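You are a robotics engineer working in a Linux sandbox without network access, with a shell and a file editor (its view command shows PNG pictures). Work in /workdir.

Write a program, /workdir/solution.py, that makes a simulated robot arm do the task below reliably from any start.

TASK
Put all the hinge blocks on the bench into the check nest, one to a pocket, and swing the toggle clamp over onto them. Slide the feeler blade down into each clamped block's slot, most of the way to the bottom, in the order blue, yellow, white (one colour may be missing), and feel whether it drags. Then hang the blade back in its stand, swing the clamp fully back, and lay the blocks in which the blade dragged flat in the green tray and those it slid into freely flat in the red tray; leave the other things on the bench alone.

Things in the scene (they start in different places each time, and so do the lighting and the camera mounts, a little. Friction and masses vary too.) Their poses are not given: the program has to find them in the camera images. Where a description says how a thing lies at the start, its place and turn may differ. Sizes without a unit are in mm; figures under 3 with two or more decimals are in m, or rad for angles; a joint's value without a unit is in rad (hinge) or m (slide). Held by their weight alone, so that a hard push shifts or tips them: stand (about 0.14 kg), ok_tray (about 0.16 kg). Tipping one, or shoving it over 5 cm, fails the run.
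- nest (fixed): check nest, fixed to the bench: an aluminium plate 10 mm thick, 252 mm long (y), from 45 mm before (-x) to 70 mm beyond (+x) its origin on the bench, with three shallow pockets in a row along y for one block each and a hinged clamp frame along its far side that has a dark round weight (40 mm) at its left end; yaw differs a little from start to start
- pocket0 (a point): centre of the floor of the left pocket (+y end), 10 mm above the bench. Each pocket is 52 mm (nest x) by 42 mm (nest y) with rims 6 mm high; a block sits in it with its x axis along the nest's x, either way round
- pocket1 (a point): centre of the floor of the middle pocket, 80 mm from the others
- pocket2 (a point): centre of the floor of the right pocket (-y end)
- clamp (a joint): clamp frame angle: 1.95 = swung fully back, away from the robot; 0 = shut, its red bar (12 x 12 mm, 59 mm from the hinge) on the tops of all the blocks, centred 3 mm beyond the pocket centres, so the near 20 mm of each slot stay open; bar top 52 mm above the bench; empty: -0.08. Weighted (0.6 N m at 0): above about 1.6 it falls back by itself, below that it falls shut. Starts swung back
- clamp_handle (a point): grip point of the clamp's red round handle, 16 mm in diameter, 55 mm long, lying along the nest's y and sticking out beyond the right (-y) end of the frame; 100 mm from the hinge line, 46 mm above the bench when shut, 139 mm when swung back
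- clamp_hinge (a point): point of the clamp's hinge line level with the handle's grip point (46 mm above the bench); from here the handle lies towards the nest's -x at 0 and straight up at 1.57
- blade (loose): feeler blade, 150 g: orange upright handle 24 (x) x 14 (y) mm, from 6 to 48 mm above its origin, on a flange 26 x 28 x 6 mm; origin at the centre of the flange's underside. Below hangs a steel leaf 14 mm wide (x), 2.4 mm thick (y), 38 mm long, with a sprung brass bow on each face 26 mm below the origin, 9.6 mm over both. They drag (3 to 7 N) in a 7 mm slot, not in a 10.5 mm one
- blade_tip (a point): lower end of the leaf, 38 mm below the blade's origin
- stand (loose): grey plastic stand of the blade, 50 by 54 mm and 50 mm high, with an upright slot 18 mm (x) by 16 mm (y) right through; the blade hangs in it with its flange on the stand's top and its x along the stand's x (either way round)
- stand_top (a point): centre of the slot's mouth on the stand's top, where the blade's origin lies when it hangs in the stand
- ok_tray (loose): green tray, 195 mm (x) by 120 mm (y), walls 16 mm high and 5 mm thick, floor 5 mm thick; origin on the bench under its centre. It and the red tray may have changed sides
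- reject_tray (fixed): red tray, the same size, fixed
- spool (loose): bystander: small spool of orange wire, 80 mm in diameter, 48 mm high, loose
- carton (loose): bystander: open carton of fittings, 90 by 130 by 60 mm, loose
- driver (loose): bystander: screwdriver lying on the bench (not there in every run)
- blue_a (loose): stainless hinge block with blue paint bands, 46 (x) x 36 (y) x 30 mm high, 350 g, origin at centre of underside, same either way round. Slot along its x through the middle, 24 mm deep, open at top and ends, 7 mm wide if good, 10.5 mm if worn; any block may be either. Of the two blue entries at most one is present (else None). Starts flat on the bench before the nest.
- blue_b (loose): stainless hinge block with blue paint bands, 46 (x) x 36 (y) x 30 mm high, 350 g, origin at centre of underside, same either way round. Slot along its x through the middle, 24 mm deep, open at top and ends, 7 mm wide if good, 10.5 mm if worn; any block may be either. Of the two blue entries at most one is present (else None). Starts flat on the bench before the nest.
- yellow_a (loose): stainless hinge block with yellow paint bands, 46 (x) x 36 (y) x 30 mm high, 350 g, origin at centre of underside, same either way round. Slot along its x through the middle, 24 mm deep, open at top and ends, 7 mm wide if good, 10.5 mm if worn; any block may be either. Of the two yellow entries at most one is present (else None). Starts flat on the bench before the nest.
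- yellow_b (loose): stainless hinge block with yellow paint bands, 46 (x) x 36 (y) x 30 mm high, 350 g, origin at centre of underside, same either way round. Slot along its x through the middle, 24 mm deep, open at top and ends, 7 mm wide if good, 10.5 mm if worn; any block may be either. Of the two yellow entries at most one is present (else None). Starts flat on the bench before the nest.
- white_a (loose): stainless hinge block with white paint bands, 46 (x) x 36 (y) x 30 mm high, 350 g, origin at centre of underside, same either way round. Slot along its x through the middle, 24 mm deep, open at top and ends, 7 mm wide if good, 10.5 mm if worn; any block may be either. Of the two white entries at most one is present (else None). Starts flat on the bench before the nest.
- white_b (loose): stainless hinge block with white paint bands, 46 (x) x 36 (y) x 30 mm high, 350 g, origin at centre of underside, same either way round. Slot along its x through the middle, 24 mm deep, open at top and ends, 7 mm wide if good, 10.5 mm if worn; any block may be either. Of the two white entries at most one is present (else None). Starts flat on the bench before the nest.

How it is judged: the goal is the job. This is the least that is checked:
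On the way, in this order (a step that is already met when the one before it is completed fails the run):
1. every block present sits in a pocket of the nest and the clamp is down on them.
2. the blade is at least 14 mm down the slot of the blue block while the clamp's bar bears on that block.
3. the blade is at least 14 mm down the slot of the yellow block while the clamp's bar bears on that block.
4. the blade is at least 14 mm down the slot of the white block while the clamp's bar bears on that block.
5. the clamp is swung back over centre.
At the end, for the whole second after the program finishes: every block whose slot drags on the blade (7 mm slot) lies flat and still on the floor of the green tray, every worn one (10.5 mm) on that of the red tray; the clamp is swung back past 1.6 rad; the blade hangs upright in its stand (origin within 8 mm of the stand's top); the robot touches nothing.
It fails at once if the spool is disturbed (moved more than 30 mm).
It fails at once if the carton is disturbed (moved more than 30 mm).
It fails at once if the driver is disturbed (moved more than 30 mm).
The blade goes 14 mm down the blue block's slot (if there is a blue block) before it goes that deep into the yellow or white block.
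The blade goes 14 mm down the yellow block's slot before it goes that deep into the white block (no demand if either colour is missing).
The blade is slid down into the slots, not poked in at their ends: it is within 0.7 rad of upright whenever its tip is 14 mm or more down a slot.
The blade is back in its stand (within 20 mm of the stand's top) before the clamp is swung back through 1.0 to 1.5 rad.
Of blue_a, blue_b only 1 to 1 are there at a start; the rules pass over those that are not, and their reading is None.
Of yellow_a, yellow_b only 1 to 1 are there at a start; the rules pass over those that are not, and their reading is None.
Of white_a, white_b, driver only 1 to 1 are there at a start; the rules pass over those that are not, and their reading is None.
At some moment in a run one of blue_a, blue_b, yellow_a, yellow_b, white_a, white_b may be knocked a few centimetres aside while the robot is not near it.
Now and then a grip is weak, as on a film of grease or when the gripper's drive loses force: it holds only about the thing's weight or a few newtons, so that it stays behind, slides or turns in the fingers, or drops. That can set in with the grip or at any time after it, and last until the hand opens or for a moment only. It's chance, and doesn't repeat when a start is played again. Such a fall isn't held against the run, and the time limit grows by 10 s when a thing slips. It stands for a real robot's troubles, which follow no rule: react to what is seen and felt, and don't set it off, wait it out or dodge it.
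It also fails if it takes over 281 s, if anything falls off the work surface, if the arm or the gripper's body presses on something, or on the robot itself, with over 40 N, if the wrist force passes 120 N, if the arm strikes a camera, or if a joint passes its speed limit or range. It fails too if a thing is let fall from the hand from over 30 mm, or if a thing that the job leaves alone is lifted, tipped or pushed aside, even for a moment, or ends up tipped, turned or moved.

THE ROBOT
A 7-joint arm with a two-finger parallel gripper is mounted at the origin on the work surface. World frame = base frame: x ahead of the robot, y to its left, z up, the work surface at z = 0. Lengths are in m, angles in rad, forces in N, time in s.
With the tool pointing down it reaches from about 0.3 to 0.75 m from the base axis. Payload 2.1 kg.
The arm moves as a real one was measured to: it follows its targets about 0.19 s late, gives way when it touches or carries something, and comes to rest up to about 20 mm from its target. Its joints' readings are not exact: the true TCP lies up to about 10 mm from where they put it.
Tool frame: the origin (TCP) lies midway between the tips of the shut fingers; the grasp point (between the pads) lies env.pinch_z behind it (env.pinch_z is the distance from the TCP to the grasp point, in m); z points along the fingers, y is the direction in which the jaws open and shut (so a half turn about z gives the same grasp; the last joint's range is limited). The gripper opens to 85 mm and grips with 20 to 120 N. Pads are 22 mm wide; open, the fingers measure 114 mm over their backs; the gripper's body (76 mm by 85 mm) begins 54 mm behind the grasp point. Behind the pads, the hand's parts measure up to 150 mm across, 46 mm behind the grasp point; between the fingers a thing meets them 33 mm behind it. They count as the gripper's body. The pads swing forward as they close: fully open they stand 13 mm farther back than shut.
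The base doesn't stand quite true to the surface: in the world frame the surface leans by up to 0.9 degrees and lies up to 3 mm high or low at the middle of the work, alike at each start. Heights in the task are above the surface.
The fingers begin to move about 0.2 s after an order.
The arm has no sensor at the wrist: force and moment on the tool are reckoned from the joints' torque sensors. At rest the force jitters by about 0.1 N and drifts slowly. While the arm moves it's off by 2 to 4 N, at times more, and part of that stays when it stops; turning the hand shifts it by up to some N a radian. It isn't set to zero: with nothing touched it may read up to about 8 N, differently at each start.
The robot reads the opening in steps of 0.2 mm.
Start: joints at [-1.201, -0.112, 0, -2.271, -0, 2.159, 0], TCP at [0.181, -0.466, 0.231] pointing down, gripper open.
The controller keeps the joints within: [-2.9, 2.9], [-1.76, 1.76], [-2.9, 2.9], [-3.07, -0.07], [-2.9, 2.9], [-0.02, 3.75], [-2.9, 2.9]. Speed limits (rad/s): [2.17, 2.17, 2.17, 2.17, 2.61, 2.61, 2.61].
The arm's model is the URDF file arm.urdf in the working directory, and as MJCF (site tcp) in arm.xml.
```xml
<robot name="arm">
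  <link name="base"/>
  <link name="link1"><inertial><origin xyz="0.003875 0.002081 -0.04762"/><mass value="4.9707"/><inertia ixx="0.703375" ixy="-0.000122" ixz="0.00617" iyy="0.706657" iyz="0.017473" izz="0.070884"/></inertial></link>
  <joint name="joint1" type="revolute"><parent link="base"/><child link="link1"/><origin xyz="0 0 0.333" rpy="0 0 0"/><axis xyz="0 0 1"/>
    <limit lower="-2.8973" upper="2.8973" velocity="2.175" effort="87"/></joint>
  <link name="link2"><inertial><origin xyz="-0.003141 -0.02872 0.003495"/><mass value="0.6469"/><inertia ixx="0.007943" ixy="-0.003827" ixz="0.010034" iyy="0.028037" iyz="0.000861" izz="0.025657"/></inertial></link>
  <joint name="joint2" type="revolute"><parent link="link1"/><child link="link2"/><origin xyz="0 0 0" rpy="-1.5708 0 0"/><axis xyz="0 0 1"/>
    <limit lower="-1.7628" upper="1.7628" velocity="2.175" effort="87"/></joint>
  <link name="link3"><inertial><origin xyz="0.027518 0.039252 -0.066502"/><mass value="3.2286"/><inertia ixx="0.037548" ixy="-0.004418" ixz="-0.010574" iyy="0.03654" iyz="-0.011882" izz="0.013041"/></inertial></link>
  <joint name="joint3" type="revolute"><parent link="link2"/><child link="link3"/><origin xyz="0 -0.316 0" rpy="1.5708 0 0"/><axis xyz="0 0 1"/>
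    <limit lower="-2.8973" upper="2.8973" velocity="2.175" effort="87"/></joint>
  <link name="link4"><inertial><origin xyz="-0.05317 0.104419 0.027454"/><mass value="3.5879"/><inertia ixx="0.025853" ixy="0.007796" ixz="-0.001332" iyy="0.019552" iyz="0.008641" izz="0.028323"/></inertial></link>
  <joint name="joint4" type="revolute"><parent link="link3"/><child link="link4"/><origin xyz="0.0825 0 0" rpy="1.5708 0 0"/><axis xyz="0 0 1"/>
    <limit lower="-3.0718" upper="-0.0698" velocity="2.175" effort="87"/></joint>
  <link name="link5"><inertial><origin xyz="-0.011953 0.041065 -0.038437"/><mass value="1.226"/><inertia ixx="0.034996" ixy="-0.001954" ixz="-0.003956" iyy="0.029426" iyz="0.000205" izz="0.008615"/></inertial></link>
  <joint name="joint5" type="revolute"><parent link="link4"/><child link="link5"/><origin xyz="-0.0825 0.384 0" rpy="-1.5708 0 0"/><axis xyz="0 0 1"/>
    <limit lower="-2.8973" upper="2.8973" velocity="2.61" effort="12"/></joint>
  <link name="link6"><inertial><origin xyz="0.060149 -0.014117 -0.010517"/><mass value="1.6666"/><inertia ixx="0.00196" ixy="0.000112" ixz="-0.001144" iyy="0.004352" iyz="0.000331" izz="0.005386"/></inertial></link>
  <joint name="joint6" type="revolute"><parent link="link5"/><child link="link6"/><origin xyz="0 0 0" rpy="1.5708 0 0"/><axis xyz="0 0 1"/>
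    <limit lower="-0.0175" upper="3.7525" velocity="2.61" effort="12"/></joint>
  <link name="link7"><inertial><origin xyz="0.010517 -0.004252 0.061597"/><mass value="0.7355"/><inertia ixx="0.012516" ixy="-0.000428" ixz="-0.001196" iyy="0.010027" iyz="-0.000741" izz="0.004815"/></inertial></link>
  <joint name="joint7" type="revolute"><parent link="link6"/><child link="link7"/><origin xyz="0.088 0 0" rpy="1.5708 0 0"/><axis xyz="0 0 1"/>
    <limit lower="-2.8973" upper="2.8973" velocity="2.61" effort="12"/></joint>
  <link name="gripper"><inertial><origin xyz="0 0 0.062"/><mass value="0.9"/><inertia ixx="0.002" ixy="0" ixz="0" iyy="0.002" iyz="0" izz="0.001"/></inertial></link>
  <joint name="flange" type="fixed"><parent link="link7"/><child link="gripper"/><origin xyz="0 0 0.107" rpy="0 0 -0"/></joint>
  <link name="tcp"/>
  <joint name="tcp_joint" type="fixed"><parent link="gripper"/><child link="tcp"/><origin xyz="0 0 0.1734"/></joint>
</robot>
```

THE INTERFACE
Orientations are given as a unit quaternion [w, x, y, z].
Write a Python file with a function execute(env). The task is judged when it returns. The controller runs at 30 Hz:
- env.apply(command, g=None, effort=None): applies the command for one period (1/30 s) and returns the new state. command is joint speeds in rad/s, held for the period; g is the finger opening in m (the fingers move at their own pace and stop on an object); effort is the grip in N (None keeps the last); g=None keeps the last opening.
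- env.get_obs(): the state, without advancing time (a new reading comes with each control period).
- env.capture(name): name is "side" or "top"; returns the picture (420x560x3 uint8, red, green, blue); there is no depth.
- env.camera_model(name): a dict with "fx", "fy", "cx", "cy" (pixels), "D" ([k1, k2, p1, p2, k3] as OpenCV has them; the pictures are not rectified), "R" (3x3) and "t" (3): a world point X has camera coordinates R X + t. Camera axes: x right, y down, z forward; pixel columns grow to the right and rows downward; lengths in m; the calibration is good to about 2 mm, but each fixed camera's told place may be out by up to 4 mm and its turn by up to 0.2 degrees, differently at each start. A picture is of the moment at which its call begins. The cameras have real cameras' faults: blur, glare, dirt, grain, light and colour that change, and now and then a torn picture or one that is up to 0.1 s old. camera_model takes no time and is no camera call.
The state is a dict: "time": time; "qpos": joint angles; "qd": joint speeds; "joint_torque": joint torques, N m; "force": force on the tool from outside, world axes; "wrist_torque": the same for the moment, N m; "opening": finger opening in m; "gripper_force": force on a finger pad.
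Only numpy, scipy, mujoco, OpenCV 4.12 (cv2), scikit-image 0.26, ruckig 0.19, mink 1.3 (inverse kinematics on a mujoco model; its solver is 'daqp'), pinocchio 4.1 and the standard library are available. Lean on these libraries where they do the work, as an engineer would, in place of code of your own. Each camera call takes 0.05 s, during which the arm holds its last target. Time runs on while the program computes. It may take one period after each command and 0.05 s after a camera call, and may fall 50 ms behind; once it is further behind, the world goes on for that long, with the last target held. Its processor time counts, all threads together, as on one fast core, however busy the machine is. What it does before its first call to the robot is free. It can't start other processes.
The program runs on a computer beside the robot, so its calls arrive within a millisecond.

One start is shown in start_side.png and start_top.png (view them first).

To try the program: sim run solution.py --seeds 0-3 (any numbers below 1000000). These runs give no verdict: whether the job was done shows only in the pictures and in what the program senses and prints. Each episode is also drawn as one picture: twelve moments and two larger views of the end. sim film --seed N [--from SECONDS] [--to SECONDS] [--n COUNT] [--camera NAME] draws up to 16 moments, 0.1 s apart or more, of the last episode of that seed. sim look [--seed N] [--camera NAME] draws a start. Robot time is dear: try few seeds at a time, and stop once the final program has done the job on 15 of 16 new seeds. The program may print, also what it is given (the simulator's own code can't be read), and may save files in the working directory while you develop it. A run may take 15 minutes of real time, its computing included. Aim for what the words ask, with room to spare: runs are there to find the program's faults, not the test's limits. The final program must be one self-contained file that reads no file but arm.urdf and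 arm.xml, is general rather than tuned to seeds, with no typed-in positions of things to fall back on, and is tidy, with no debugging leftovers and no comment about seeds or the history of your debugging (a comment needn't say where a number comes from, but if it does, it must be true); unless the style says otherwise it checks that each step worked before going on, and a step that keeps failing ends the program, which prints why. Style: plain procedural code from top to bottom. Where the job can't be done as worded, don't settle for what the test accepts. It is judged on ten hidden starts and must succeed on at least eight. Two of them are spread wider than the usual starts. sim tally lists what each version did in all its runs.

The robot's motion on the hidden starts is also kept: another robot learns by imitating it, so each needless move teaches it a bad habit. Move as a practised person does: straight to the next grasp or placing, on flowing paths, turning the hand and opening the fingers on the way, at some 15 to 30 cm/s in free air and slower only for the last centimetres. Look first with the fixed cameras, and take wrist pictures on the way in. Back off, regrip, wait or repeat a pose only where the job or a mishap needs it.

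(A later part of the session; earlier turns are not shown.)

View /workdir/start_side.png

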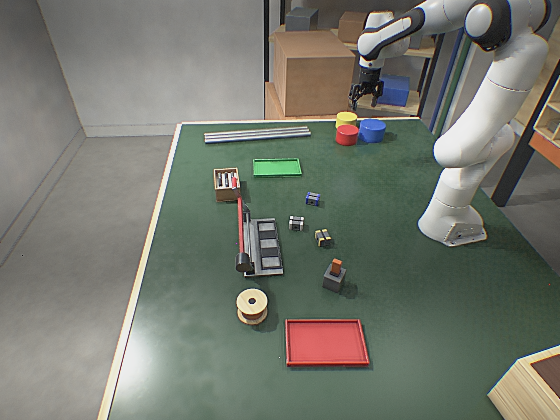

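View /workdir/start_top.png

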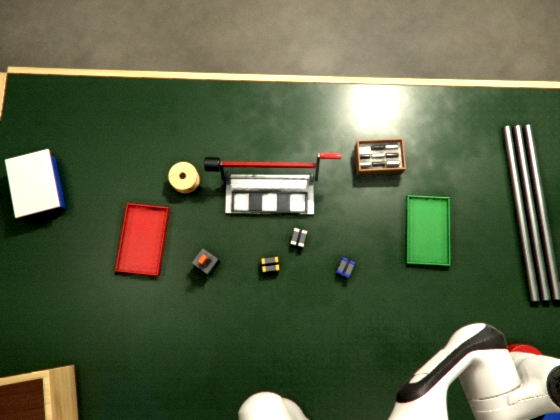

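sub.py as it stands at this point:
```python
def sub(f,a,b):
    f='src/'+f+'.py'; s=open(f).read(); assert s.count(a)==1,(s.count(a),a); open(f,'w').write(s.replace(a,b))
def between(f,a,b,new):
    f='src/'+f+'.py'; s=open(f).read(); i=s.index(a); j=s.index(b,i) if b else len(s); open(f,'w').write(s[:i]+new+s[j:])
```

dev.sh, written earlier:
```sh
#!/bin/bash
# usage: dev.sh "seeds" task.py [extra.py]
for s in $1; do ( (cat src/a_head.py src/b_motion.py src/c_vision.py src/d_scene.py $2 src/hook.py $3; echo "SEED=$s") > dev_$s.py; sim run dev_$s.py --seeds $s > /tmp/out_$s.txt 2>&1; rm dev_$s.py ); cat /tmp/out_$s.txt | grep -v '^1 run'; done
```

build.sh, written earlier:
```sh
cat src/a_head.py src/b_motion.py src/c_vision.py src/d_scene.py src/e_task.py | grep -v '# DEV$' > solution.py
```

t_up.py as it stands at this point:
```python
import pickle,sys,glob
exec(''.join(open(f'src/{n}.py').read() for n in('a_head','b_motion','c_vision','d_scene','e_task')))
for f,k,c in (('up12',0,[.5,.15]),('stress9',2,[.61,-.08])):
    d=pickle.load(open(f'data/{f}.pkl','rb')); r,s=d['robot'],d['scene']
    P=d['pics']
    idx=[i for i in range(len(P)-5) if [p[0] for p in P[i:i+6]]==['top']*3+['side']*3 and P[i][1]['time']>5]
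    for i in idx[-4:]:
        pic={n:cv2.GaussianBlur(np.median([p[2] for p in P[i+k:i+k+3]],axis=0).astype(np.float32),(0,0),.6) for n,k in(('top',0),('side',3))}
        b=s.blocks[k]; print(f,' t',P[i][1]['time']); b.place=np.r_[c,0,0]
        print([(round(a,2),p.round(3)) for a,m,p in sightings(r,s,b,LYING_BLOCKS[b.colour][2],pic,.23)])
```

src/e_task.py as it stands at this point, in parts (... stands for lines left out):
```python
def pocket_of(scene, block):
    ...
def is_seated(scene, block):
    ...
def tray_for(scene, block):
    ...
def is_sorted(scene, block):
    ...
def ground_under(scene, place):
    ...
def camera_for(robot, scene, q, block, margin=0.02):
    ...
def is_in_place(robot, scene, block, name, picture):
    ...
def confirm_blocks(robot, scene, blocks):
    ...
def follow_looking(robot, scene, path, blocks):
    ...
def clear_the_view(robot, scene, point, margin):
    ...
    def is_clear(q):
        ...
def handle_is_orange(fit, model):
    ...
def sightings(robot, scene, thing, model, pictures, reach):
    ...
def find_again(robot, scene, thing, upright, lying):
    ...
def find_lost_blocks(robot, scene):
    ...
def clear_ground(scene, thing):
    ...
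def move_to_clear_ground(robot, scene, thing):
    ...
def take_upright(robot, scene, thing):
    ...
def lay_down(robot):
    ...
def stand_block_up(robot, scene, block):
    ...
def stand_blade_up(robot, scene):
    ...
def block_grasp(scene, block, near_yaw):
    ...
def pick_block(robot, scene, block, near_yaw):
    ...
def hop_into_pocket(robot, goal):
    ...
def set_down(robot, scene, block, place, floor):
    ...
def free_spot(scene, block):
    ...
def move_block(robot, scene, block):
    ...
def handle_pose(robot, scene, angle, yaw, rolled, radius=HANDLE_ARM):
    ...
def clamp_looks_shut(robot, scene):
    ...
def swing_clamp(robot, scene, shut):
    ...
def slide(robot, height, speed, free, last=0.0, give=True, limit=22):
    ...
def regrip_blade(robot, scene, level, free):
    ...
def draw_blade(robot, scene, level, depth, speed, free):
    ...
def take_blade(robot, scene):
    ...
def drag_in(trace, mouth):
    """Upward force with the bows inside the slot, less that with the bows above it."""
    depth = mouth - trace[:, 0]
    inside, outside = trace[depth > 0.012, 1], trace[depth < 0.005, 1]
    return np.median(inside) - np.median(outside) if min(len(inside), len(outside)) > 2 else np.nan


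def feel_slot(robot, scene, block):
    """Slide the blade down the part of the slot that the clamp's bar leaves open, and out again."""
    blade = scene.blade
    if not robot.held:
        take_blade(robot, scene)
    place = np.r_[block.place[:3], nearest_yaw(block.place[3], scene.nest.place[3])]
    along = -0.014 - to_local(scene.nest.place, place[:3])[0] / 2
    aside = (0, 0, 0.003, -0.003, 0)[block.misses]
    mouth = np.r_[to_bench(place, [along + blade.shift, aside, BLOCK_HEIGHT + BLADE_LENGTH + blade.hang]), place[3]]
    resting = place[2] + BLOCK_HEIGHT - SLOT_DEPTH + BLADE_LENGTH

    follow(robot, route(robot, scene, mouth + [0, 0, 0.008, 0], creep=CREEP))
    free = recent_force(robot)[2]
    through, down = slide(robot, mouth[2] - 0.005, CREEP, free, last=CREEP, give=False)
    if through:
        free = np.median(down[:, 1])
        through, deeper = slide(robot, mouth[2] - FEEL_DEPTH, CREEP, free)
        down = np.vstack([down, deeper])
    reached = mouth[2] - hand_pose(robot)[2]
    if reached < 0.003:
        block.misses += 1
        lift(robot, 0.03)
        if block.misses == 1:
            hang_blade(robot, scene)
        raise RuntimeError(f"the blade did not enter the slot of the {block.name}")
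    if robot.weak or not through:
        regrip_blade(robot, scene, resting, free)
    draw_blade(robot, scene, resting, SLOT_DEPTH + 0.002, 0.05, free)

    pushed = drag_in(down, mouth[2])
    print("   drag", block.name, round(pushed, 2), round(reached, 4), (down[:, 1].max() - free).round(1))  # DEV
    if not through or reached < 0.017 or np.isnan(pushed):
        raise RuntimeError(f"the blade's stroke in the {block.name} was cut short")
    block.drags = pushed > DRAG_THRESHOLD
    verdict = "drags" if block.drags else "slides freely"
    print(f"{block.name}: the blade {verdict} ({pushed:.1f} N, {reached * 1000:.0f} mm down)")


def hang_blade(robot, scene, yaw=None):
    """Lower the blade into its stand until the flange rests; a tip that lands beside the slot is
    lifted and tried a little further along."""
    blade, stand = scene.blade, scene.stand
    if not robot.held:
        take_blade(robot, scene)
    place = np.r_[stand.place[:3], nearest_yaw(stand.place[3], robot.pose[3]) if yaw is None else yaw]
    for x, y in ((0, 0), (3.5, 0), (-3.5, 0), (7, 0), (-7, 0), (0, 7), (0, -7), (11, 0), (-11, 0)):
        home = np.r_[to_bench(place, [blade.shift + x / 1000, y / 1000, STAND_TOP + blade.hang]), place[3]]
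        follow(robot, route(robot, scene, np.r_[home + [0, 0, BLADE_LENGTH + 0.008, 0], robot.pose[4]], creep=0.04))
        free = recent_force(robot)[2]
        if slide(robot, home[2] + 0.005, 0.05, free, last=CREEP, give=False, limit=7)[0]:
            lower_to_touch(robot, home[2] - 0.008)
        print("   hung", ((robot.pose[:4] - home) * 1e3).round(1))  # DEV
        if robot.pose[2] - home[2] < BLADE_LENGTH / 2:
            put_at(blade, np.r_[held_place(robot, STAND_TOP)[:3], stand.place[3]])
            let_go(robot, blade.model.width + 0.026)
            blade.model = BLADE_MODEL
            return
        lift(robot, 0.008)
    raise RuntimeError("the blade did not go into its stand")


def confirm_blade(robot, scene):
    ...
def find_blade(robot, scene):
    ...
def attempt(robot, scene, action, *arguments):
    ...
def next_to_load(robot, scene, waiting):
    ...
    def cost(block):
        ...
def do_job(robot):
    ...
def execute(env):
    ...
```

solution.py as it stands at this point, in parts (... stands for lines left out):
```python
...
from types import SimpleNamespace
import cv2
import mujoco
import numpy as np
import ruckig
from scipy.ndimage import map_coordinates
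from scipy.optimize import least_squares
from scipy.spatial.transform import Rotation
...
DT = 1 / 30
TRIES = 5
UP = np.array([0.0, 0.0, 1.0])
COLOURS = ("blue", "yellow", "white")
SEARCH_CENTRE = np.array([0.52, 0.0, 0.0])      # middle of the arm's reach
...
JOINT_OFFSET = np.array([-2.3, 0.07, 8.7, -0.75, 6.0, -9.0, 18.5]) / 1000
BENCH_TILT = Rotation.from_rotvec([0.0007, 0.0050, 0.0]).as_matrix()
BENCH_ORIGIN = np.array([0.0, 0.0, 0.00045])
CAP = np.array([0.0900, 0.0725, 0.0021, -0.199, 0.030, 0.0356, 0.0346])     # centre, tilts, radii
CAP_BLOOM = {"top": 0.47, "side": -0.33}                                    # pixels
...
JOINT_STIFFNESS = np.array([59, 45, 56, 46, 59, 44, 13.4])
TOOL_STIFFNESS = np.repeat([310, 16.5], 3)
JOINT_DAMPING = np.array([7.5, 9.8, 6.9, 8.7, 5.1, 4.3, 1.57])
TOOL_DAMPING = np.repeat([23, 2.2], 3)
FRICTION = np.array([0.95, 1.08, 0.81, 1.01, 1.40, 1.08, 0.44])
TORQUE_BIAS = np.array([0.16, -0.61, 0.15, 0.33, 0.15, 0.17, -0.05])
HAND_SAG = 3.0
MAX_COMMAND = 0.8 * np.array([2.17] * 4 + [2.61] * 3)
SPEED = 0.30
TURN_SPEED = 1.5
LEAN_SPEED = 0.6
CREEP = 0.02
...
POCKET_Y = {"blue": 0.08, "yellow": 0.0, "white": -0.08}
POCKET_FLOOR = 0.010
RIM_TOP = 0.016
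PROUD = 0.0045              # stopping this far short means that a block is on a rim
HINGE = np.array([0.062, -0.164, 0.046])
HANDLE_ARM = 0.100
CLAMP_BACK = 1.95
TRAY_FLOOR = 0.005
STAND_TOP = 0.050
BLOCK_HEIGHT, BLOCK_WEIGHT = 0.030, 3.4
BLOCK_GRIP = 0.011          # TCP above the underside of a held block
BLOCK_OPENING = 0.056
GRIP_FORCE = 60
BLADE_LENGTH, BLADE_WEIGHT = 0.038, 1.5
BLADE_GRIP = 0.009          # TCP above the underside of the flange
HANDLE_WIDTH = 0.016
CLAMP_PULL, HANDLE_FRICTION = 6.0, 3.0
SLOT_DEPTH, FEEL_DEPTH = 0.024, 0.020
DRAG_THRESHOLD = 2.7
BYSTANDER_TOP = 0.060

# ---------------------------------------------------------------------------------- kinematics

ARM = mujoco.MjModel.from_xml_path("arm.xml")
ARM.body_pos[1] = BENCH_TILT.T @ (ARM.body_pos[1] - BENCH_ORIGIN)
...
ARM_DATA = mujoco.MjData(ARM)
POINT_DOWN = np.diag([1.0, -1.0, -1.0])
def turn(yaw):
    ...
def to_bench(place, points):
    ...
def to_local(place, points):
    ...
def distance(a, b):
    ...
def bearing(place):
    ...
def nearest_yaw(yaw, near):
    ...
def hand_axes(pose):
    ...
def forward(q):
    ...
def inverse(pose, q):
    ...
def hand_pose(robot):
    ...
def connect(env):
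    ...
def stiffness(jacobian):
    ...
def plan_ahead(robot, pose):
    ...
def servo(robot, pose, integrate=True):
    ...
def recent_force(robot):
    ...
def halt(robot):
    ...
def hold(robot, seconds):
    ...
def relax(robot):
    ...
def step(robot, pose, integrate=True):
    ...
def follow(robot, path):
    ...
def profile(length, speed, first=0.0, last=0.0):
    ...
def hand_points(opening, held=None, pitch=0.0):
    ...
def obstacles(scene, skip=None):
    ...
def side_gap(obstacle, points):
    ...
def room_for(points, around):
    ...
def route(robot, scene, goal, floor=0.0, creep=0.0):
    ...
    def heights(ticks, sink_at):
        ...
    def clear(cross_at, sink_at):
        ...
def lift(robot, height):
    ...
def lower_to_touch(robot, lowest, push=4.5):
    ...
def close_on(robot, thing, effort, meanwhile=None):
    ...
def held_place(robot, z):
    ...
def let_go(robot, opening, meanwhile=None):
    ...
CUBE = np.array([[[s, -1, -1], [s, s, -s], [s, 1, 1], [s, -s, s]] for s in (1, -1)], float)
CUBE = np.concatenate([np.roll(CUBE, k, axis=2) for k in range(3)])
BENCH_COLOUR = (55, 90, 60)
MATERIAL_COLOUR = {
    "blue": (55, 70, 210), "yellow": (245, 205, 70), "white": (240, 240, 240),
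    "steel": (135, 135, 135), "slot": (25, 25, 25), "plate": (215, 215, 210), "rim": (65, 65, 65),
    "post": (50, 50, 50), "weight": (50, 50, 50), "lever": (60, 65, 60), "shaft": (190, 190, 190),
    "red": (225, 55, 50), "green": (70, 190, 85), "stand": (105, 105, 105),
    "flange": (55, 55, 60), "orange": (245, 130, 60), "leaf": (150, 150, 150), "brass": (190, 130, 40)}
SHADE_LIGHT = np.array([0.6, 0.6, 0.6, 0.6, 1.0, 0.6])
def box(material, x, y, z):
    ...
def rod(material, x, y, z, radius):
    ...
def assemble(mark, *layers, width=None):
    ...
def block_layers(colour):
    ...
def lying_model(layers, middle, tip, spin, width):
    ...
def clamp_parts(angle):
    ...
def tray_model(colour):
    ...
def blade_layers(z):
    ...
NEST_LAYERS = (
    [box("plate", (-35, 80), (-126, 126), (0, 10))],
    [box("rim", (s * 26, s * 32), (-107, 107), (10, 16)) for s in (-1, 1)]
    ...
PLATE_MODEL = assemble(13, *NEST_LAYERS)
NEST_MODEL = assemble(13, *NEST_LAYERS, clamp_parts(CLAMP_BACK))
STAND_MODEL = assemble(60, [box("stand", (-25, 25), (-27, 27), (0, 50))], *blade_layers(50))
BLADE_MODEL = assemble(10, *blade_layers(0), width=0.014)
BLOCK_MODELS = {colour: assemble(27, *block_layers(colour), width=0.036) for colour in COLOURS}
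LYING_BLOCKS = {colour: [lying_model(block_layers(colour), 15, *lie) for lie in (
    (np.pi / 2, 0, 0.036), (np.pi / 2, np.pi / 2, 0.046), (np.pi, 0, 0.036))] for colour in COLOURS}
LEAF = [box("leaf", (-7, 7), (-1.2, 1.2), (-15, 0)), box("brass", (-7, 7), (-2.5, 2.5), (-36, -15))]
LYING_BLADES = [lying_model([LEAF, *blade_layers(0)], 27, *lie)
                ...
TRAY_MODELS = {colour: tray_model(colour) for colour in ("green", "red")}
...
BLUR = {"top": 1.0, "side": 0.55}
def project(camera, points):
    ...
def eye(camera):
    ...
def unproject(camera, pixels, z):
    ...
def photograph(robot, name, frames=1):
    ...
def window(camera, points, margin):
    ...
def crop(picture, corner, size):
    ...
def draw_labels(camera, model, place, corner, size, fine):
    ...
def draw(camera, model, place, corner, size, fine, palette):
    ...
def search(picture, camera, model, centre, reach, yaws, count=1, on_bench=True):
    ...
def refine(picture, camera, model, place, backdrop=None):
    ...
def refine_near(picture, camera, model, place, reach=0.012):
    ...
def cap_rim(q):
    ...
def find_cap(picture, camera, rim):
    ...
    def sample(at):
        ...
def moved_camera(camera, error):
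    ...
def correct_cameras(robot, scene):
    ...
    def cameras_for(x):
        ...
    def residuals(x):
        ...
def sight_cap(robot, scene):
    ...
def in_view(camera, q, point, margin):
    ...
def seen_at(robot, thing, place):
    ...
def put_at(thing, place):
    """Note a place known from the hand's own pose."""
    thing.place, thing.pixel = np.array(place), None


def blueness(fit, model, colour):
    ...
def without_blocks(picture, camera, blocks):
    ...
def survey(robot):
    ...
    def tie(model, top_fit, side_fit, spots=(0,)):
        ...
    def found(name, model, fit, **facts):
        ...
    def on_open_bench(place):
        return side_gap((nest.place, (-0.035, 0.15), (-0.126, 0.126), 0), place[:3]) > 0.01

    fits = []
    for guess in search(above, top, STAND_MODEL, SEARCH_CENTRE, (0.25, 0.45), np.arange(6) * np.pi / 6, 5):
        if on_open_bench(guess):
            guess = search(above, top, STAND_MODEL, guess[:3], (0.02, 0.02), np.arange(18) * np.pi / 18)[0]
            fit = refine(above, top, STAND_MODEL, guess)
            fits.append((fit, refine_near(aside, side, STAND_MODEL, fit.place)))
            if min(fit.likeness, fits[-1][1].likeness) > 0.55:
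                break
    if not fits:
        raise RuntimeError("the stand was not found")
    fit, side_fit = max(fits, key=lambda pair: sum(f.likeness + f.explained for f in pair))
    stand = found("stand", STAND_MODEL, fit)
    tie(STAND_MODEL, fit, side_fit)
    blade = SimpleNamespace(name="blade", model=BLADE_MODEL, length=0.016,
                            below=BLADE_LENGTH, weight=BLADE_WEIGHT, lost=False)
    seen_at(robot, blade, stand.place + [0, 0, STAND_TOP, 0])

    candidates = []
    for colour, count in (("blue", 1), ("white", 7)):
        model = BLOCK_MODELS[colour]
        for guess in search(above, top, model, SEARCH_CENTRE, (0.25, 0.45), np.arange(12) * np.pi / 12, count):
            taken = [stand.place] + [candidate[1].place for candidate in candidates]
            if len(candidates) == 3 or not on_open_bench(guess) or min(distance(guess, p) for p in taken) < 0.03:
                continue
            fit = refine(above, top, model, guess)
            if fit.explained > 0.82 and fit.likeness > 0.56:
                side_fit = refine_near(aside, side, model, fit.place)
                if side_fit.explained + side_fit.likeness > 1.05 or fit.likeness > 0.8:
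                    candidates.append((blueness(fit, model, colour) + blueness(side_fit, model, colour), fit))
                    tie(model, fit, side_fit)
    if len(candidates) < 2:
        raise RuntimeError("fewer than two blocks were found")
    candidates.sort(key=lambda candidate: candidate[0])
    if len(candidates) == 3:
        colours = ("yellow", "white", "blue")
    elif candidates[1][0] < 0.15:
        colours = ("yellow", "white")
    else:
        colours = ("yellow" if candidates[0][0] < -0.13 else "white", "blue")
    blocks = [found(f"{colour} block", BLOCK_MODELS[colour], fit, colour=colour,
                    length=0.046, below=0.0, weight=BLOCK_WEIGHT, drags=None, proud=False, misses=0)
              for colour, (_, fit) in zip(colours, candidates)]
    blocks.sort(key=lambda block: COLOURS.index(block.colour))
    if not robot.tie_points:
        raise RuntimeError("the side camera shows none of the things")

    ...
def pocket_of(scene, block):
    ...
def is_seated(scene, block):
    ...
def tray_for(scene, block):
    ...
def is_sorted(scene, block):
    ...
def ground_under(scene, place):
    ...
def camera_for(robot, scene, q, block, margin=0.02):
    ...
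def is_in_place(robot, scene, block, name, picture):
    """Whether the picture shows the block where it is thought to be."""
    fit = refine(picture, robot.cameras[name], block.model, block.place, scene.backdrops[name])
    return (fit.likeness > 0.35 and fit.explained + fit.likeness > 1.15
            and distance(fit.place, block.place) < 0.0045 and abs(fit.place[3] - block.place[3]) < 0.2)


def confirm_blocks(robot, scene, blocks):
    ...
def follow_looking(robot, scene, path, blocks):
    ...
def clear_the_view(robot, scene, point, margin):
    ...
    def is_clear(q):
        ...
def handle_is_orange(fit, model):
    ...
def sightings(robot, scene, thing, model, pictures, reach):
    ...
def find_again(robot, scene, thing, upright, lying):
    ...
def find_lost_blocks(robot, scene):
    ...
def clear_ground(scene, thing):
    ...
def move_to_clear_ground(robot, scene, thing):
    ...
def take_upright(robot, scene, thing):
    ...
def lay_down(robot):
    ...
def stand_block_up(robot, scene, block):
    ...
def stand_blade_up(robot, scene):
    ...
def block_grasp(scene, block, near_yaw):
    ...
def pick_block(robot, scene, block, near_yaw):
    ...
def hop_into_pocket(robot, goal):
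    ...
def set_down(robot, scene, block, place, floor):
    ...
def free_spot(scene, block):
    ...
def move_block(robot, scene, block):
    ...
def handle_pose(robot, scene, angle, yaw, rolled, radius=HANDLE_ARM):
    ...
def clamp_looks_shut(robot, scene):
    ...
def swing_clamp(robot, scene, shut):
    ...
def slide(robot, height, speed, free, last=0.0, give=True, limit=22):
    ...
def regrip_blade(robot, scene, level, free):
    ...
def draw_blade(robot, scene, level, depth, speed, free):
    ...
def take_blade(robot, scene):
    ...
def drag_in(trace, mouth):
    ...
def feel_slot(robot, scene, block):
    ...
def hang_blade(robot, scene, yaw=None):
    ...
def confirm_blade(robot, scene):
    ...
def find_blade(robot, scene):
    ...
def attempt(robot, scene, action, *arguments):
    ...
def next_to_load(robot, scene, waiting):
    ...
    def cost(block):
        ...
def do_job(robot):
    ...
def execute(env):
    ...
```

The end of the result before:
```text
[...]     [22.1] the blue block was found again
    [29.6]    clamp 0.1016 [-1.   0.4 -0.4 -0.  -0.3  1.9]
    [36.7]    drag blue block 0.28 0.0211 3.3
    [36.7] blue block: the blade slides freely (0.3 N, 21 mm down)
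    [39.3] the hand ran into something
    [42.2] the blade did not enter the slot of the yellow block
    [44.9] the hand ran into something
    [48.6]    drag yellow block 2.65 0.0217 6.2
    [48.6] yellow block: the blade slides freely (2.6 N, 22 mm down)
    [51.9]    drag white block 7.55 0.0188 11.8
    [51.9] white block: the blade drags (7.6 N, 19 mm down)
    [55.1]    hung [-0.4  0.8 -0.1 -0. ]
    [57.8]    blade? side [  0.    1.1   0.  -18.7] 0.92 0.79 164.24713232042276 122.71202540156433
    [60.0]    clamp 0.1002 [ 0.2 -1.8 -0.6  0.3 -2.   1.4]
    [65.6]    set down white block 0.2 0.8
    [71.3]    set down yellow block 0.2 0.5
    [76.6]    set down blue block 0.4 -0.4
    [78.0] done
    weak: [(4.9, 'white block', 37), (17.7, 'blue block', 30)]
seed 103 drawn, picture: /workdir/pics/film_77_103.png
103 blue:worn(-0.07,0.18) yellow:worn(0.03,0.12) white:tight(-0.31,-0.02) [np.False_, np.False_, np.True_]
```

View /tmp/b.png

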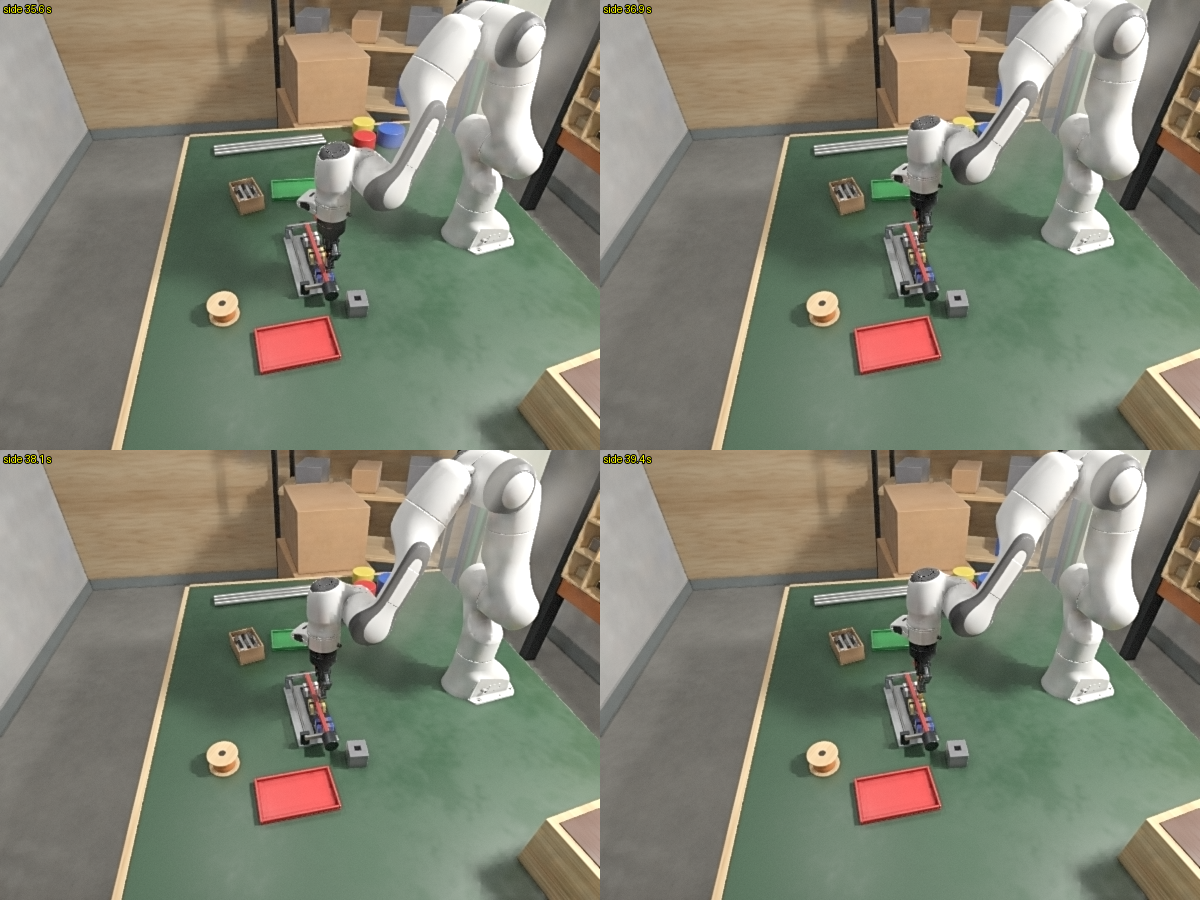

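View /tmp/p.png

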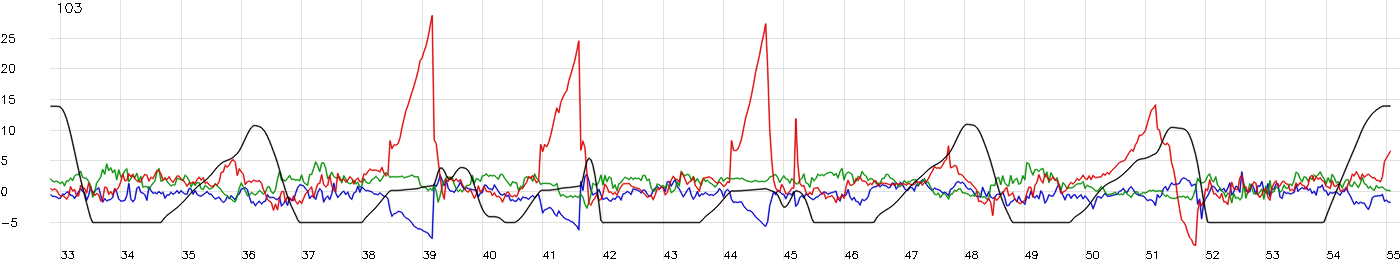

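```bash
cd /workdir; export OMP_NUM_THREADS=1; grep 'in place' /tmp/out_103.txt; cat > t_y.py <<'E'
import pickle,sys
exec(''.join(open(f'src/{n}.py').read() for n in('a_head','b_motion','c_vision','d_scene','e_task')))
d=pickle.load(open(f'data/r_103.pkl','rb')); r,s=d['robot'],d['scene']
print(s.nest.place,s.stand.place)
for a,b in ((12.4,14.0),(37.9,39.2),(46.9,48.2)):
  for l in [l for l in d['log'] if a<l['time']<b][::3]:
    p,A,_=forward(l['qpos']); e=Rotation.from_matrix(A@POINT_DOWN).as_euler('ZYX')
    print(round(l['time'],2),(to_local(s.nest.place,p)*1e3).round(1),(to_local(s.nest.place,forward(l['ref'])[0])*1e3).round(1),((e-[s.nest.place[3],0,0])*1e3).round(),round(l['opening']*1e3,1),l['force'].round(1),l['wrist_torque'].round(2))
  print()
E
python3 t_y.py
```

```text
    [10.1]    in place? yellow block side [-1.8  0.1  0.   0.1] 0.89 0.81
    [11.8]    in place? white block top [-0.   0.4  0.   5.3] 0.76 0.87
    [16.8]    in place? yellow block side [-1.1  1.   0.   2.8] 0.95 0.89
    [27.0]    in place? blue block top [-0.6 -0.9  0.  12.5] 0.86 0.85
    [27.0]    in place? yellow block side [ 0.2 -2.7  0.  11.6] 0.95 0.89
    [27.0]    in place? white block side [ -0.8   0.2   0.  -24.1] 0.87 0.86
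    [62.0]    in place? white block side [ -0.9   0.2   0.  -21.7] 0.89 0.86
    [67.7]    in place? yellow block side [ 0.2 -2.4  0.   5.4] 0.94 0.89
    [72.3]    in place? blue block top [-0.1 -0.7  0.  13.4] 0.85 0.86
    [75.3]    in place? yellow block side [ -0.9   2.2   0.  -14.2] 0.91 0.89
    [78.0]    in place? yellow block side [ -0.9   2.2   0.  -13.6] 0.89 0.89
    [78.0]    in place? white block top [0.8 0.8 0.  0.5] 0.93 0.93
[ 5.00826735e-01  6.25635412e-02 -9.88792381e-17  8.40678947e-02] [ 0.4222041   0.25233376  0.         -0.04371435]
12.43 [ 0.3 -0.9 33.7] [ 0.4  0.1 33.5] [-3.  0.  0.] 34.8 [ 0.8  2.  -0.3] [-0.29 -0.46  0.27]
12.53 [-0.3 -0.5 30.6] [ 0.4  0.1 30.9] [-2.  1.  0.] 34.8 [ 0.8  2.4 -0.4] [-0.11 -0.44  0.29]
12.63 [-0.3 -0.1 28.8] [ 0.4  0.1 28.9] [-1.  1.  0.] 34.8 [-0.7  2.2 -1.5] [ 0.03 -0.05  0.04]
12.73 [-0.3 -0.1 27. ] [ 0.4  0.1 26.9] [-1.  1.  1.] 34.8 [-0.5  1.7 -1.6] [-0.06 -0.08  0.06]
12.83 [-0.3 -0.1 25.1] [ 0.4  0.1 24.9] [-1.  1.  1.] 34.8 [ 0.7  1.4 -1.4] [-0.14 -0.36  0.21]
12.93 [-0.3 -0.1 23.1] [ 0.4  0.1 22.9] [-1.  1.  1.] 34.8 [-0.5  1.4 -0.8] [-0.24 -0.17  0.05]
13.03 [ 0.1 -0.1 21.7] [-0.2 -0.1 21.6] [-1.  0.  1.] 34.8 [ 1.4  2.3 -0.2] [-0.04 -0.56  0.24]
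13.13 [ 0.6 -0.1 21.6] [-0.2 -0.1 21.6] [-1. -1.  0.] 34.8 [0.  2.5 0.1] [-0.11 -0.29  0.18]
13.23 [ 0.5 -0.1 21.6] [-0.2 -0.1 21.6] [-1. -1.  0.] 38.2 [-0.4  2.8  2.8] [ 0.   -0.2   0.21]
13.33 [ 0.8 -0.1 22. ] [-0.2 -0.1 21.6] [-1. -2.  0.] 52.9 [-0.2  2.6  3.2] [ 0.04 -0.17  0.13]
13.43 [ 0.8 -0.1 22. ] [-0.2 -0.1 21.6] [-1. -2.  0.] 56.0 [-0.6  2.5  3. ] [ 0.01 -0.11  0.09]
13.53 [ 1.1 -0.1 22.6] [-0.2 -0.1 22.3] [-1. -3.  1.] 56.0 [-1.2  1.9  2.3] [-0.13 -0.01  0.02]
13.63 [ 2.4 -0.1 27.3] [-0.2 -0.1 26.9] [-1. -6.  1.] 56.0 [-0.9  1.7 -0.2] [0.16 0.11 0.  ]
13.73 [ 2.6 -0.1 37.7] [-0.2 -0.2 37.2] [-0. -5.  0.] 56.0 [-0.   1.2  1.7] [-0.12 -0.12  0.05]
13.83 [ 1.6 -1.6 51. ] [-1.3 -1.9 50.2] [ 9. -4. -0.] 56.0 [-0.4  1.5  3.1] [-0.27 -0.1  -0.09]
13.93 [-2.  -7.7 63. ] [-4.8 -7.3 61.9] [40. -4. -1.] 56.0 [-0.9  4.1  1.3] [0.57 0.15 0.05]

37.92 [-1.510e+01 -1.000e-01  1.008e+02] [-1.460e+01 -1.000e-01  1.009e+02] [-1.  1.  1.] 13.3 [0.9 1.6 2.3] [-0.41 -0.52  0.23]
38.02 [-14.9  -0.   96.3] [-14.6  -0.1  96.5] [-1.  1.  1.] 13.3 [0.5 2.2 2.9] [-0.33 -0.46  0.21]
38.12 [-15.   -0.1  94.1] [-14.6  -0.1  94.4] [-1.  2.  1.] 13.3 [0.1 1.4 3.7] [-0.52 -0.42  0.13]
38.23 [-15.   -0.1  92.1] [-14.6  -0.1  92.4] [-1.  2.  1.] 13.3 [-0.4  2.5  3.5] [-0.28 -0.33  0.14]
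38.33 [-15.3  -0.1  89.7] [-14.6  -0.1  90.5] [-1.  3.  1.] 13.3 [-0.4  2.1  4. ] [-0.41 -0.36  0.12]
38.42 [-15.5  -0.1  87.3] [-14.6  -0.1  88.5] [-1.  3.  1.] 13.3 [-1.2  2.8  2.9] [-0.15 -0.12  0.03]
38.52 [-15.3  -0.1  86.5] [-14.6  -0.1  86.6] [-1.  3.  1.] 13.3 [-3.6  2.5  7.7] [-0.11  0.64 -0.01]
38.62 [-15.4  -0.1  86.5] [-14.6  -0.1  84.6] [-1.  3.  1.] 13.3 [-3.2  2.5  8.8] [-0.1   0.6  -0.01]
38.73 [-15.4  -0.1  86.3] [-14.6  -0.1  82.7] [-1.  2.  1.] 13.3 [-4.3  2.4 13.3] [-0.18  0.9   0.01]
38.83 [-15.4  -0.1  86.1] [-14.6  -0.1  80.7] [-1.  1.  1.] 13.3 [-5.1  2.7 16.3] [-0.15  1.14  0.01]
38.92 [-15.5  -0.1  85.9] [-14.6  -0.1  78.8] [-1.  1.  1.] 13.3 [-6.   2.5 19.8] [-0.13  1.45 -0.02]
39.02 [-15.3  -0.2  85.4] [-14.6  -0.1  76.8] [ 0. -0.  1.] 13.4 [-6.4  0.7 23. ] [-0.56  1.68 -0.  ]
39.12 [-15.3  -0.2  85.1] [-14.6  -0.1  74.8] [ 0. -0.  1.] 13.4 [-7.3  0.5 27.1] [-0.56  1.95 -0.03]

46.92 [-14.8  -2.4  89. ] [-14.6  -3.1  88.5] [-1.  1.  0.] 13.3 [1.6 0.9 1.2] [-0.3  -0.51  0.26]
47.02 [-15.   -2.4  86.7] [-14.6  -3.1  86.6] [-1.  2.  0.] 13.3 [0.2 1.4 1.1] [-0.15 -0.24  0.15]
47.12 [-15.2  -2.4  84.5] [-14.6  -3.1  84.6] [-1.  2.  1.] 13.3 [0.7 1.9 1.1] [-0.07 -0.37  0.25]
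47.23 [-15.   -2.4  82.8] [-14.6  -3.1  82.7] [-1.  2.  1.] 13.3 [1.  1.1 1.6] [-0.26 -0.43  0.22]
47.33 [-14.8  -2.4  81. ] [-14.6  -2.7  80.7] [-1.  2.  1.] 13.3 [1.7 2.2 1.5] [-0.07 -0.53  0.39]
47.42 [-14.7  -2.4  79.2] [-14.6  -2.5  78.8] [-1.  1.  1.] 13.3 [0.4 0.8 2.9] [-0.49 -0.3   0.24]
47.52 [-14.6  -2.5  78. ] [-14.6  -2.4  76.8] [-2.  1.  1.] 13.3 [ 0.4 -0.4  3.9] [-0.86 -0.3   0.21]
47.62 [-14.5  -2.7  76.7] [-14.6  -2.4  74.8] [-2.  0.  1.] 13.3 [-0.2 -0.4  4.3] [-0.9  -0.21  0.11]
47.73 [-14.5  -3.2  74.6] [-14.6  -2.5  72.9] [-3. -0.  1.] 13.3 [-0.7 -1.2  7.5] [-1.13 -0.15  0.12]
47.83 [-14.9  -3.6  71.3] [-14.6  -2.8  70.9] [-4.  2.  1.] 13.3 [1.  0.3 4.3] [-0.86 -0.6   0.26]
47.92 [-15.6  -3.6  67.2] [-14.6  -3.2  68.9] [-4.  4.  1.] 13.3 [1.4 0.5 2.9] [-0.71 -0.58  0.34]
48.02 [-15.6  -3.6  64.9] [-14.6  -3.4  67.2] [-3.  4.  1.] 13.3 [ 0.7 -0.3  1.9] [-0.84 -0.4   0.22]
48.12 [-15.5  -3.6  65.2] [-14.6  -3.5  67.1] [-3.  4.  1.] 13.3 [ 0.2 -0.5  1.1] [-0.91 -0.29  0.16]
```

```bash
cd /workdir; export OMP_NUM_THREADS=1; for f in /tmp/out_*.txt; do awk -v f=$f '/clamp 0/{if(!d){for(i in L)print f,L[i]}; d=1} /in place/{L[$4]=$0}' $f; done | cut -c5-110 | sort -k7,7
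python3 - <<'E'
from sub import *
between('e_task','def feel_slot','def hang_blade','''def enter_slot(robot, scene, block):
    """Put the blade's tip into the part of the slot that the clamp's bar leaves open. A block may lie
    to one side of its pocket, so a tip that lands on it is tried to either side. Returns the hand's
    pose with the tip at the slot's mouth, and the trace of the way down."""
    blade = scene.blade
    place = np.r_[block.place[:3], nearest_yaw(block.place[3], scene.nest.place[3])]
    along = -0.014 - to_local(scene.nest.place, place[:3])[0] / 2
    for aside in (0, 0.0032, -0.0032, 0.0055, -0.0055):
        mouth = np.r_[to_bench(place, [along + blade.shift, aside, BLOCK_HEIGHT + BLADE_LENGTH + blade.hang]),
                      place[3]]
        follow(robot, route(robot, scene, mouth + [0, 0, 0.008, 0], creep=CREEP))
        through, trace = slide(robot, mouth[2] - 0.008, CREEP, recent_force(robot)[2], CREEP, give=False, limit=8)
        if through or robot.pose[2] < mouth[2] - 0.003:
            return mouth, trace
        lift(robot, 0.006)
        if robot.weak:
            break
    hang_blade(robot, scene)
    raise RuntimeError(f"the blade did not enter the slot of the {block.name}")


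def feel_slot(robot, scene, block):
    """Slide the blade down a block's slot and out again. A stroke that rubbed on one side or felt
    doubtful is repeated down the line that the blade took."""
    resting = block.place[2] + BLOCK_HEIGHT - SLOT_DEPTH + BLADE_LENGTH
    for _ in range(3):
        if not robot.held:
            take_blade(robot, scene)
        mouth, down = enter_slot(robot, scene, block)
        free = np.median(down[:, 1])
        through, deeper = slide(robot, mouth[2] - FEEL_DEPTH, CREEP, free)
        bottom = hand_pose(robot)[:3]
        across = turn(mouth[3])[:, 1]
        put_at(block, block.place + np.r_[across, 0] * (across @ (bottom - block.place[:3])))
        if robot.weak or not through:
            regrip_blade(robot, scene, resting, free)
        draw_blade(robot, scene, resting, SLOT_DEPTH + 0.002, 0.05, free)

        reached, swerved = mouth[2] - bottom[2], abs(across @ (bottom - mouth[:3]))
        drag = drag_in(np.vstack([down, deeper]), mouth[2])
        print("   drag", block.name, round(drag, 2), round(reached, 4), round(swerved, 4), (deeper[:, 1].max() - free).round(1))  # DEV
        if not through or reached < 0.017 or np.isnan(drag):
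            raise RuntimeError(f"the blade's stroke in the {block.name} was cut short")
        if abs(drag) < FREE_DRAG or (drag > FIRM_DRAG and swerved < 0.002):
            break
    block.drags = drag > (FREE_DRAG + FIRM_DRAG) / 2
    verdict = "drags" if block.drags else "slides freely"
    print(f"{block.name}: the blade {verdict} ({drag:.1f} N, {reached * 1000:.0f} mm down)")


''')
sub('a_head','DRAG_THRESHOLD = 2.7','FREE_DRAG, FIRM_DRAG = 1.8, 4.2')
sub('d_scene',', misses=0)',')')
E
cat > /tmp/exp.py <<'E'
_feel=feel_slot
def feel_slot(robot,scene,block):
    _feel(robot,scene,block)
    if block.colour=='yellow': return
    p=block.place.copy()
    for dy,da in ((.002,0),(-.002,0),(.0036,0),(-.0036,0),(0,.1),(.001,-.1)):
        print('--- offset',dy,da); put_at(block,p+[0,dy,0,da]); _feel(robot,scene,block)
    put_at(block,p)
E
./dev.sh 103 src/e_task.py /tmp/exp.py | grep -v 'in place\|redness\|find' | cut -c1-150
```

```text
/out_0.txt     [21.1]    in place? white block side [  0.9   1.3   0.  -10.1] 0.85 0.74
/out_0.txt     [21.1]    in place? yellow block side [-1.   0.7 -0.  15.2] 0.86 0.7
/out_1.txt     [18.6]    in place? white block side [ -0.8   0.6   0.  -11. ] 0.93 0.84
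/out_1.txt     [18.6]    in place? yellow block side [ 0.9  1.1  0.  11.6] 0.94 0.8
/out_10.txt     [13.8]    in place? yellow block side [-0.1  1.3  0.  -3.5] 0.91 0.86
/out_103.txt     [27.0]    in place? white block side [ -0.8   0.2   0.  -24.1] 0.87 0.86
/out_103.txt     [27.0]    in place? yellow block side [ 0.2 -2.7  0.  11.6] 0.95 0.89
/out_11.txt     [18.8]    in place? white block side [ -0.8   1.1   0.  -10.7] 0.94 0.78
/out_11.txt     [18.8]    in place? yellow block side [ -1.3   1.1   0.  -19.9] 0.95 0.81
/out_12.txt     [103.8]    in place? white block side [ -0.2  -0.1   0.  -12.5] 0.95 0.86
/out_19.txt     [19.5]    in place? white block side [-2.8 -2.3  0.   4.7] 0.95 0.76
/out_19.txt     [19.5]    in place? yellow block side [0.7 0.4 0.  9.5] 0.92 0.67
/out_2.txt     [18.6]    in place? white block side [-0.1  1.2  0.   1.3] 0.91 0.82
/out_3.txt     [19.0]    in place? white block side [  1.3  -0.1   0.  -26.5] 0.89 0.84
/out_3.txt     [19.0]    in place? yellow block side [  0.2   0.3   0.  -36.7] 0.93 0.79
/out_4.txt     [18.9]    in place? yellow block side [ -0.8   1.2   0.  -33.8] 0.83 0.75
/out_5.txt     [19.5]    in place? white block side [  0.8   0.7   0.  -14. ] 0.89 0.76
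/out_5.txt     [19.5]    in place? yellow block side [-0.3  1.1  0.   9. ] 0.91 0.76
/out_6.txt     [15.1]    in place? yellow block side [  0.7   0.    0.  -20.5] 0.95 0.82
/out_7.txt     [14.4]    in place? yellow block side [ 0.1  0.9  0.  -6.3] 0.94 0.78
/out_8.txt     [15.0]    in place? yellow block side [-0.7  0.5  0.  -2.8] 0.94 0.74
/out_9.txt     [37.7]    in place? white block side [-1.9  1.8  0.  -1.8] 0.92 0.85
/out_9.txt     [37.7]    in place? yellow block side [-0.6  1.8  0.  -8.1] 0.93 0.82
/out_0.txt     [21.1]    in place? blue block top [ 0.   0.2 -0.  -2.6] 0.89 0.66
/out_1.txt     [18.6]    in place? blue block top [-0.3  0.7  0.   5.7] 0.92 0.7
/out_10.txt     [13.8]    in place? blue block top [ -0.2   1.7   0.  -15.9] 0.85 0.91
/out_103.txt     [27.0]    in place? blue block top [-0.6 -0.9  0.  12.5] 0.86 0.85
/out_11.txt     [18.8]    in place? blue block top [ 0.2 -0.9  0.  -7.7] 0.68 0.83
/out_12.txt     [103.8]    in place? blue block top [ 0.5 -2.7  0.  -9.5] 0.69 0.71
/out_12.txt     [103.8]    in place? yellow block top [ 0.9 -0.7  0.  -2.5] 0.87 0.9
/out_19.txt     [19.5]    in place? blue block top [-0.2  0.3  0.  16.2] 0.65 0.86
/out_2.txt     [18.6]    in place? blue block top [-0.3  1.4  0.   7.6] 0.91 0.95
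/out_2.txt     [18.6]    in place? yellow block top [ 1.   1.9  0.  -2.6] 0.91 0.95
/out_3.txt     [19.0]    in place? blue block top [-0.1  0.4  0.   6.3] 0.96 0.81
/out_4.txt     [18.9]    in place? blue block top [ 0.5  0.5  0.  -9.7] 0.83 0.87
/out_5.txt     [19.5]    in place? blue block top [0.4 0.1 0.  7.1] 0.92 0.82
/out_6.txt     [15.1]    in place? blue block top [  0.6  -0.5   0.  -19.5] 0.74 0.87
/out_7.txt     [14.4]    in place? blue block top [  0.3  -0.5   0.  -10.9] 0.88 0.85
/out_8.txt     [15.0]    in place? blue block top [ 1.1  0.7  0.  20.3] 0.8 0.88
/out_9.txt     [37.7]    in place? blue block top [ -0.8   0.6   0.  -13.5] 0.88 0.93
seed 103: ran (126.48 s, 1.33 s of it while the program computed)
  peaks (forces smoothed over 0.04 s; joint_speed as a share of its limit): {'wrist_N': 11.91, 'joint_speed': 0.59}
  printed:
    [0.0] blocks found: blue, yellow, white
    [6.5]    set down white block -0.5 0.5
    [9.9] the blue block slipped out of the fingers
    [12.1] the blue block was found again
    [15.3] the blue block slipped out of the fingers
    [17.6] the blue block was found again
    [22.2]    set down blue block -0.5 -0.1
    [26.4]    set down yellow block -0.5 -0.3
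    [31.6]    clamp 0.1016 [-1.   1.  -0.1  0.5 -0.   1.5]
    [38.8]    drag blue block 1.85 0.0205 0.0003 2.0
    [41.3]    drag blue block 0.55 0.0204 0.0 1.3
    [41.3] blue block: the blade slides freely (0.6 N, 20 mm down)
    [41.3] --- offset 0.002 0
    [43.8]    drag blue block 1.33 0.0209 0.0019 3.7
    [43.8] blue block: the blade slides freely (1.3 N, 21 mm down)
    [43.8] --- offset -0.002 0
    [46.4]    drag blue block 0.76 0.021 0.0008 2.4
    [46.4] blue block: the blade slides freely (0.8 N, 21 mm down)
    [46.4] --- offset 0.0036 0
    [52.3]    drag blue block 0.47 0.0198 0.0003 1.9
    [52.3] blue block: the blade slides freely (0.5 N, 20 mm down)
    [52.3] --- offset -0.0036 0
    [54.8]    drag blue block 0.61 0.0206 0.0024 3.7
    [54.8] blue block: the blade slides freely (0.6 N, 21 mm down)
    [54.8] --- offset 0 0.1
    [57.9]    drag blue block -0.23 0.0195 0.0004 0.3
    [57.9] blue block: the blade slides freely (-0.2 N, 20 mm down)
    [57.9] --- offset 0.001 -0.1
    [61.0]    drag blue block 0.59 0.0209 0.0026 3.6
    [61.0] blue block: the blade slides freely (0.6 N, 21 mm down)
    [67.9]    drag yellow block 0.46 0.0196 0.0003 1.6
    [67.9] yellow block: the blade slides freely (0.5 N, 20 mm down)
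    [71.3]    drag white block 6.39 0.019 0.0005 9.3
    [71.3] white block: the blade drags (6.4 N, 19 mm down)
    [71.3] --- offset 0.002 0
    [77.1]    drag white block 8.42 0.0197 0.001 14.2
    [77.1] white block: the blade drags (8.4 N, 20 mm down)
    [77.1] --- offset -0.002 0
    [79.6]    drag white block 7.72 0.0206 0.0017 15.9
    [79.6] white block: the blade drags (7.7 N, 21 mm down)
    [79.6] --- offset 0.0036 0
    [85.3]    drag white block 6.97 0.0194 0.0004 13.1
    [85.3] white block: the blade drags (7.0 N, 19 mm down)
    [85.3] --- offset -0.0036 0
    [89.2]    drag white block 9.03 0.0189 0.0001 13.9
    [89.2] white block: the blade drags (9.0 N, 19 mm down)
    [89.2] --- offset 0 0.1
    [92.3]    drag white block 7.54 0.0196 0.0009 11.4
    [92.3] white block: the blade drags (7.5 N, 20 mm down)
    [92.3] --- offset 0.001 -0.1
    [98.9]    drag white block 7.56 0.0189 0.0005 14.6
    [98.9] white block: the blade drags (7.6 N, 19 mm down)
    [102.0]    hung [-0.3  0.4 -0.1 -0. ]
    [104.8]    blade? side [ -0.    0.9  -0.  -21.9] 0.92 0.79 160.1391575230086 121.13289373112161
    [107.0]    clamp 0.1003 [ 0.2 -1.9 -0.5  0.2 -1.9  1.4]
    [112.7]    set down white block 0.1 0.6
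    [118.3]    set down yellow block 0.2 0.3
    [123.5]    set down blue block 0.2 -0.1
    [125.0] done
    weak: [(9.4, 'blue block', 21), (14.8, 'blue block', 33)]
seed 103 drawn, picture: /workdir/pics/film_78_103.png
```

```bash
cd /workdir; export OMP_NUM_THREADS=1; python3 - <<'E'
from sub import *
sub('a_head','FREE_DRAG, FIRM_DRAG = 1.8, 4.2','FREE_DRAG, FIRM_DRAG = 2.3, 4.2')
sub('d_scene','thing.place, thing.pixel = np.array(place), None','thing.place, thing.pixel, thing.drift = np.array(place), None, np.zeros(3)')
sub('e_task','''    """Whether the picture shows the block where it is thought to be."""
    fit = refine(picture, robot.cameras[name], block.model, block.place, scene.backdrops[name])
''','''    """Whether the picture shows the block where it is thought to be; notes how far it has drifted."""
    fit = refine(picture, robot.cameras[name], block.model, block.place, scene.backdrops[name])
    block.drift = (fit.place - block.place)[:3]
''')
sub('e_task','''    for aside in (0, 0.0032, -0.0032, 0.0055, -0.0055):
''','''    likely = 0.7 * block.drift @ turn(place[3])[:, 1]
    for aside in sorted((0, 0.0032, -0.0032, 0.0055, -0.0055), key=lambda aside: abs(aside - likely)):
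''')
sub('e_task','''        lift(robot, 0.006)
''','''        print(f"the blade's tip landed on the {block.name}")
        lift(robot, 0.006)
''')
E
bash build.sh; sim run solution.py --seeds 200-203 | grep -v 'printed:'
```

```text
seed 200: ran (63.61 s, 0.81 s of it while the program computed)
  peaks (forces smoothed over 0.04 s; joint_speed as a share of its limit): {'wrist_N': 12.41, 'joint_speed': 0.59}
    blocks found: blue, yellow, white
    blue block: the blade drags (10.2 N, 20 mm down)
    yellow block: the blade drags (9.7 N, 20 mm down)
    white block: the blade slides freely (-0.3 N, 20 mm down)
    done
seed 201: ran (73.1 s, 1.85 s of it while the program computed)
  peaks (forces smoothed over 0.04 s; joint_speed as a share of its limit): {'wrist_N': 11.16, 'joint_speed': 0.57}
    blocks found: blue, yellow, white
    the yellow block was found again
    taking a fresh grip on the blade
    blue block: the blade slides freely (1.9 N, 21 mm down)
    the blade's tip landed on the yellow block
    yellow block: the blade drags (7.5 N, 19 mm down)
    white block: the blade slides freely (0.5 N, 20 mm down)
    done
seed 202: ran (50.54 s, 0.96 s of it while the program computed)
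  peaks (forces smoothed over 0.04 s; joint_speed as a share of its limit): {'wrist_N': 17.01, 'joint_speed': 0.6}
    blocks found: blue, yellow
    taking a fresh grip on the blade
    blue block: the blade drags (10.3 N, 19 mm down)
    yellow block: the blade drags (9.2 N, 19 mm down)
    done
seed 203: ran (64.41 s, 0.94 s of it while the program computed)
  peaks (forces smoothed over 0.04 s; joint_speed as a share of its limit): {'wrist_N': 10.06, 'joint_speed': 0.57}
    blocks found: blue, yellow, white
    blue block: the blade slides freely (1.2 N, 20 mm down)
    yellow block: the blade slides freely (-0.2 N, 19 mm down)
    white block: the blade slides freely (1.1 N, 20 mm down)
    done
seed 200 drawn, picture: /workdir/pics/film_82_200.png
seed 201 drawn, picture: /workdir/pics/film_82_201.png
seed 202 drawn, picture: /workdir/pics/film_82_202.png
seed 203 drawn, picture: /workdir/pics/film_82_203.png
4 run
```

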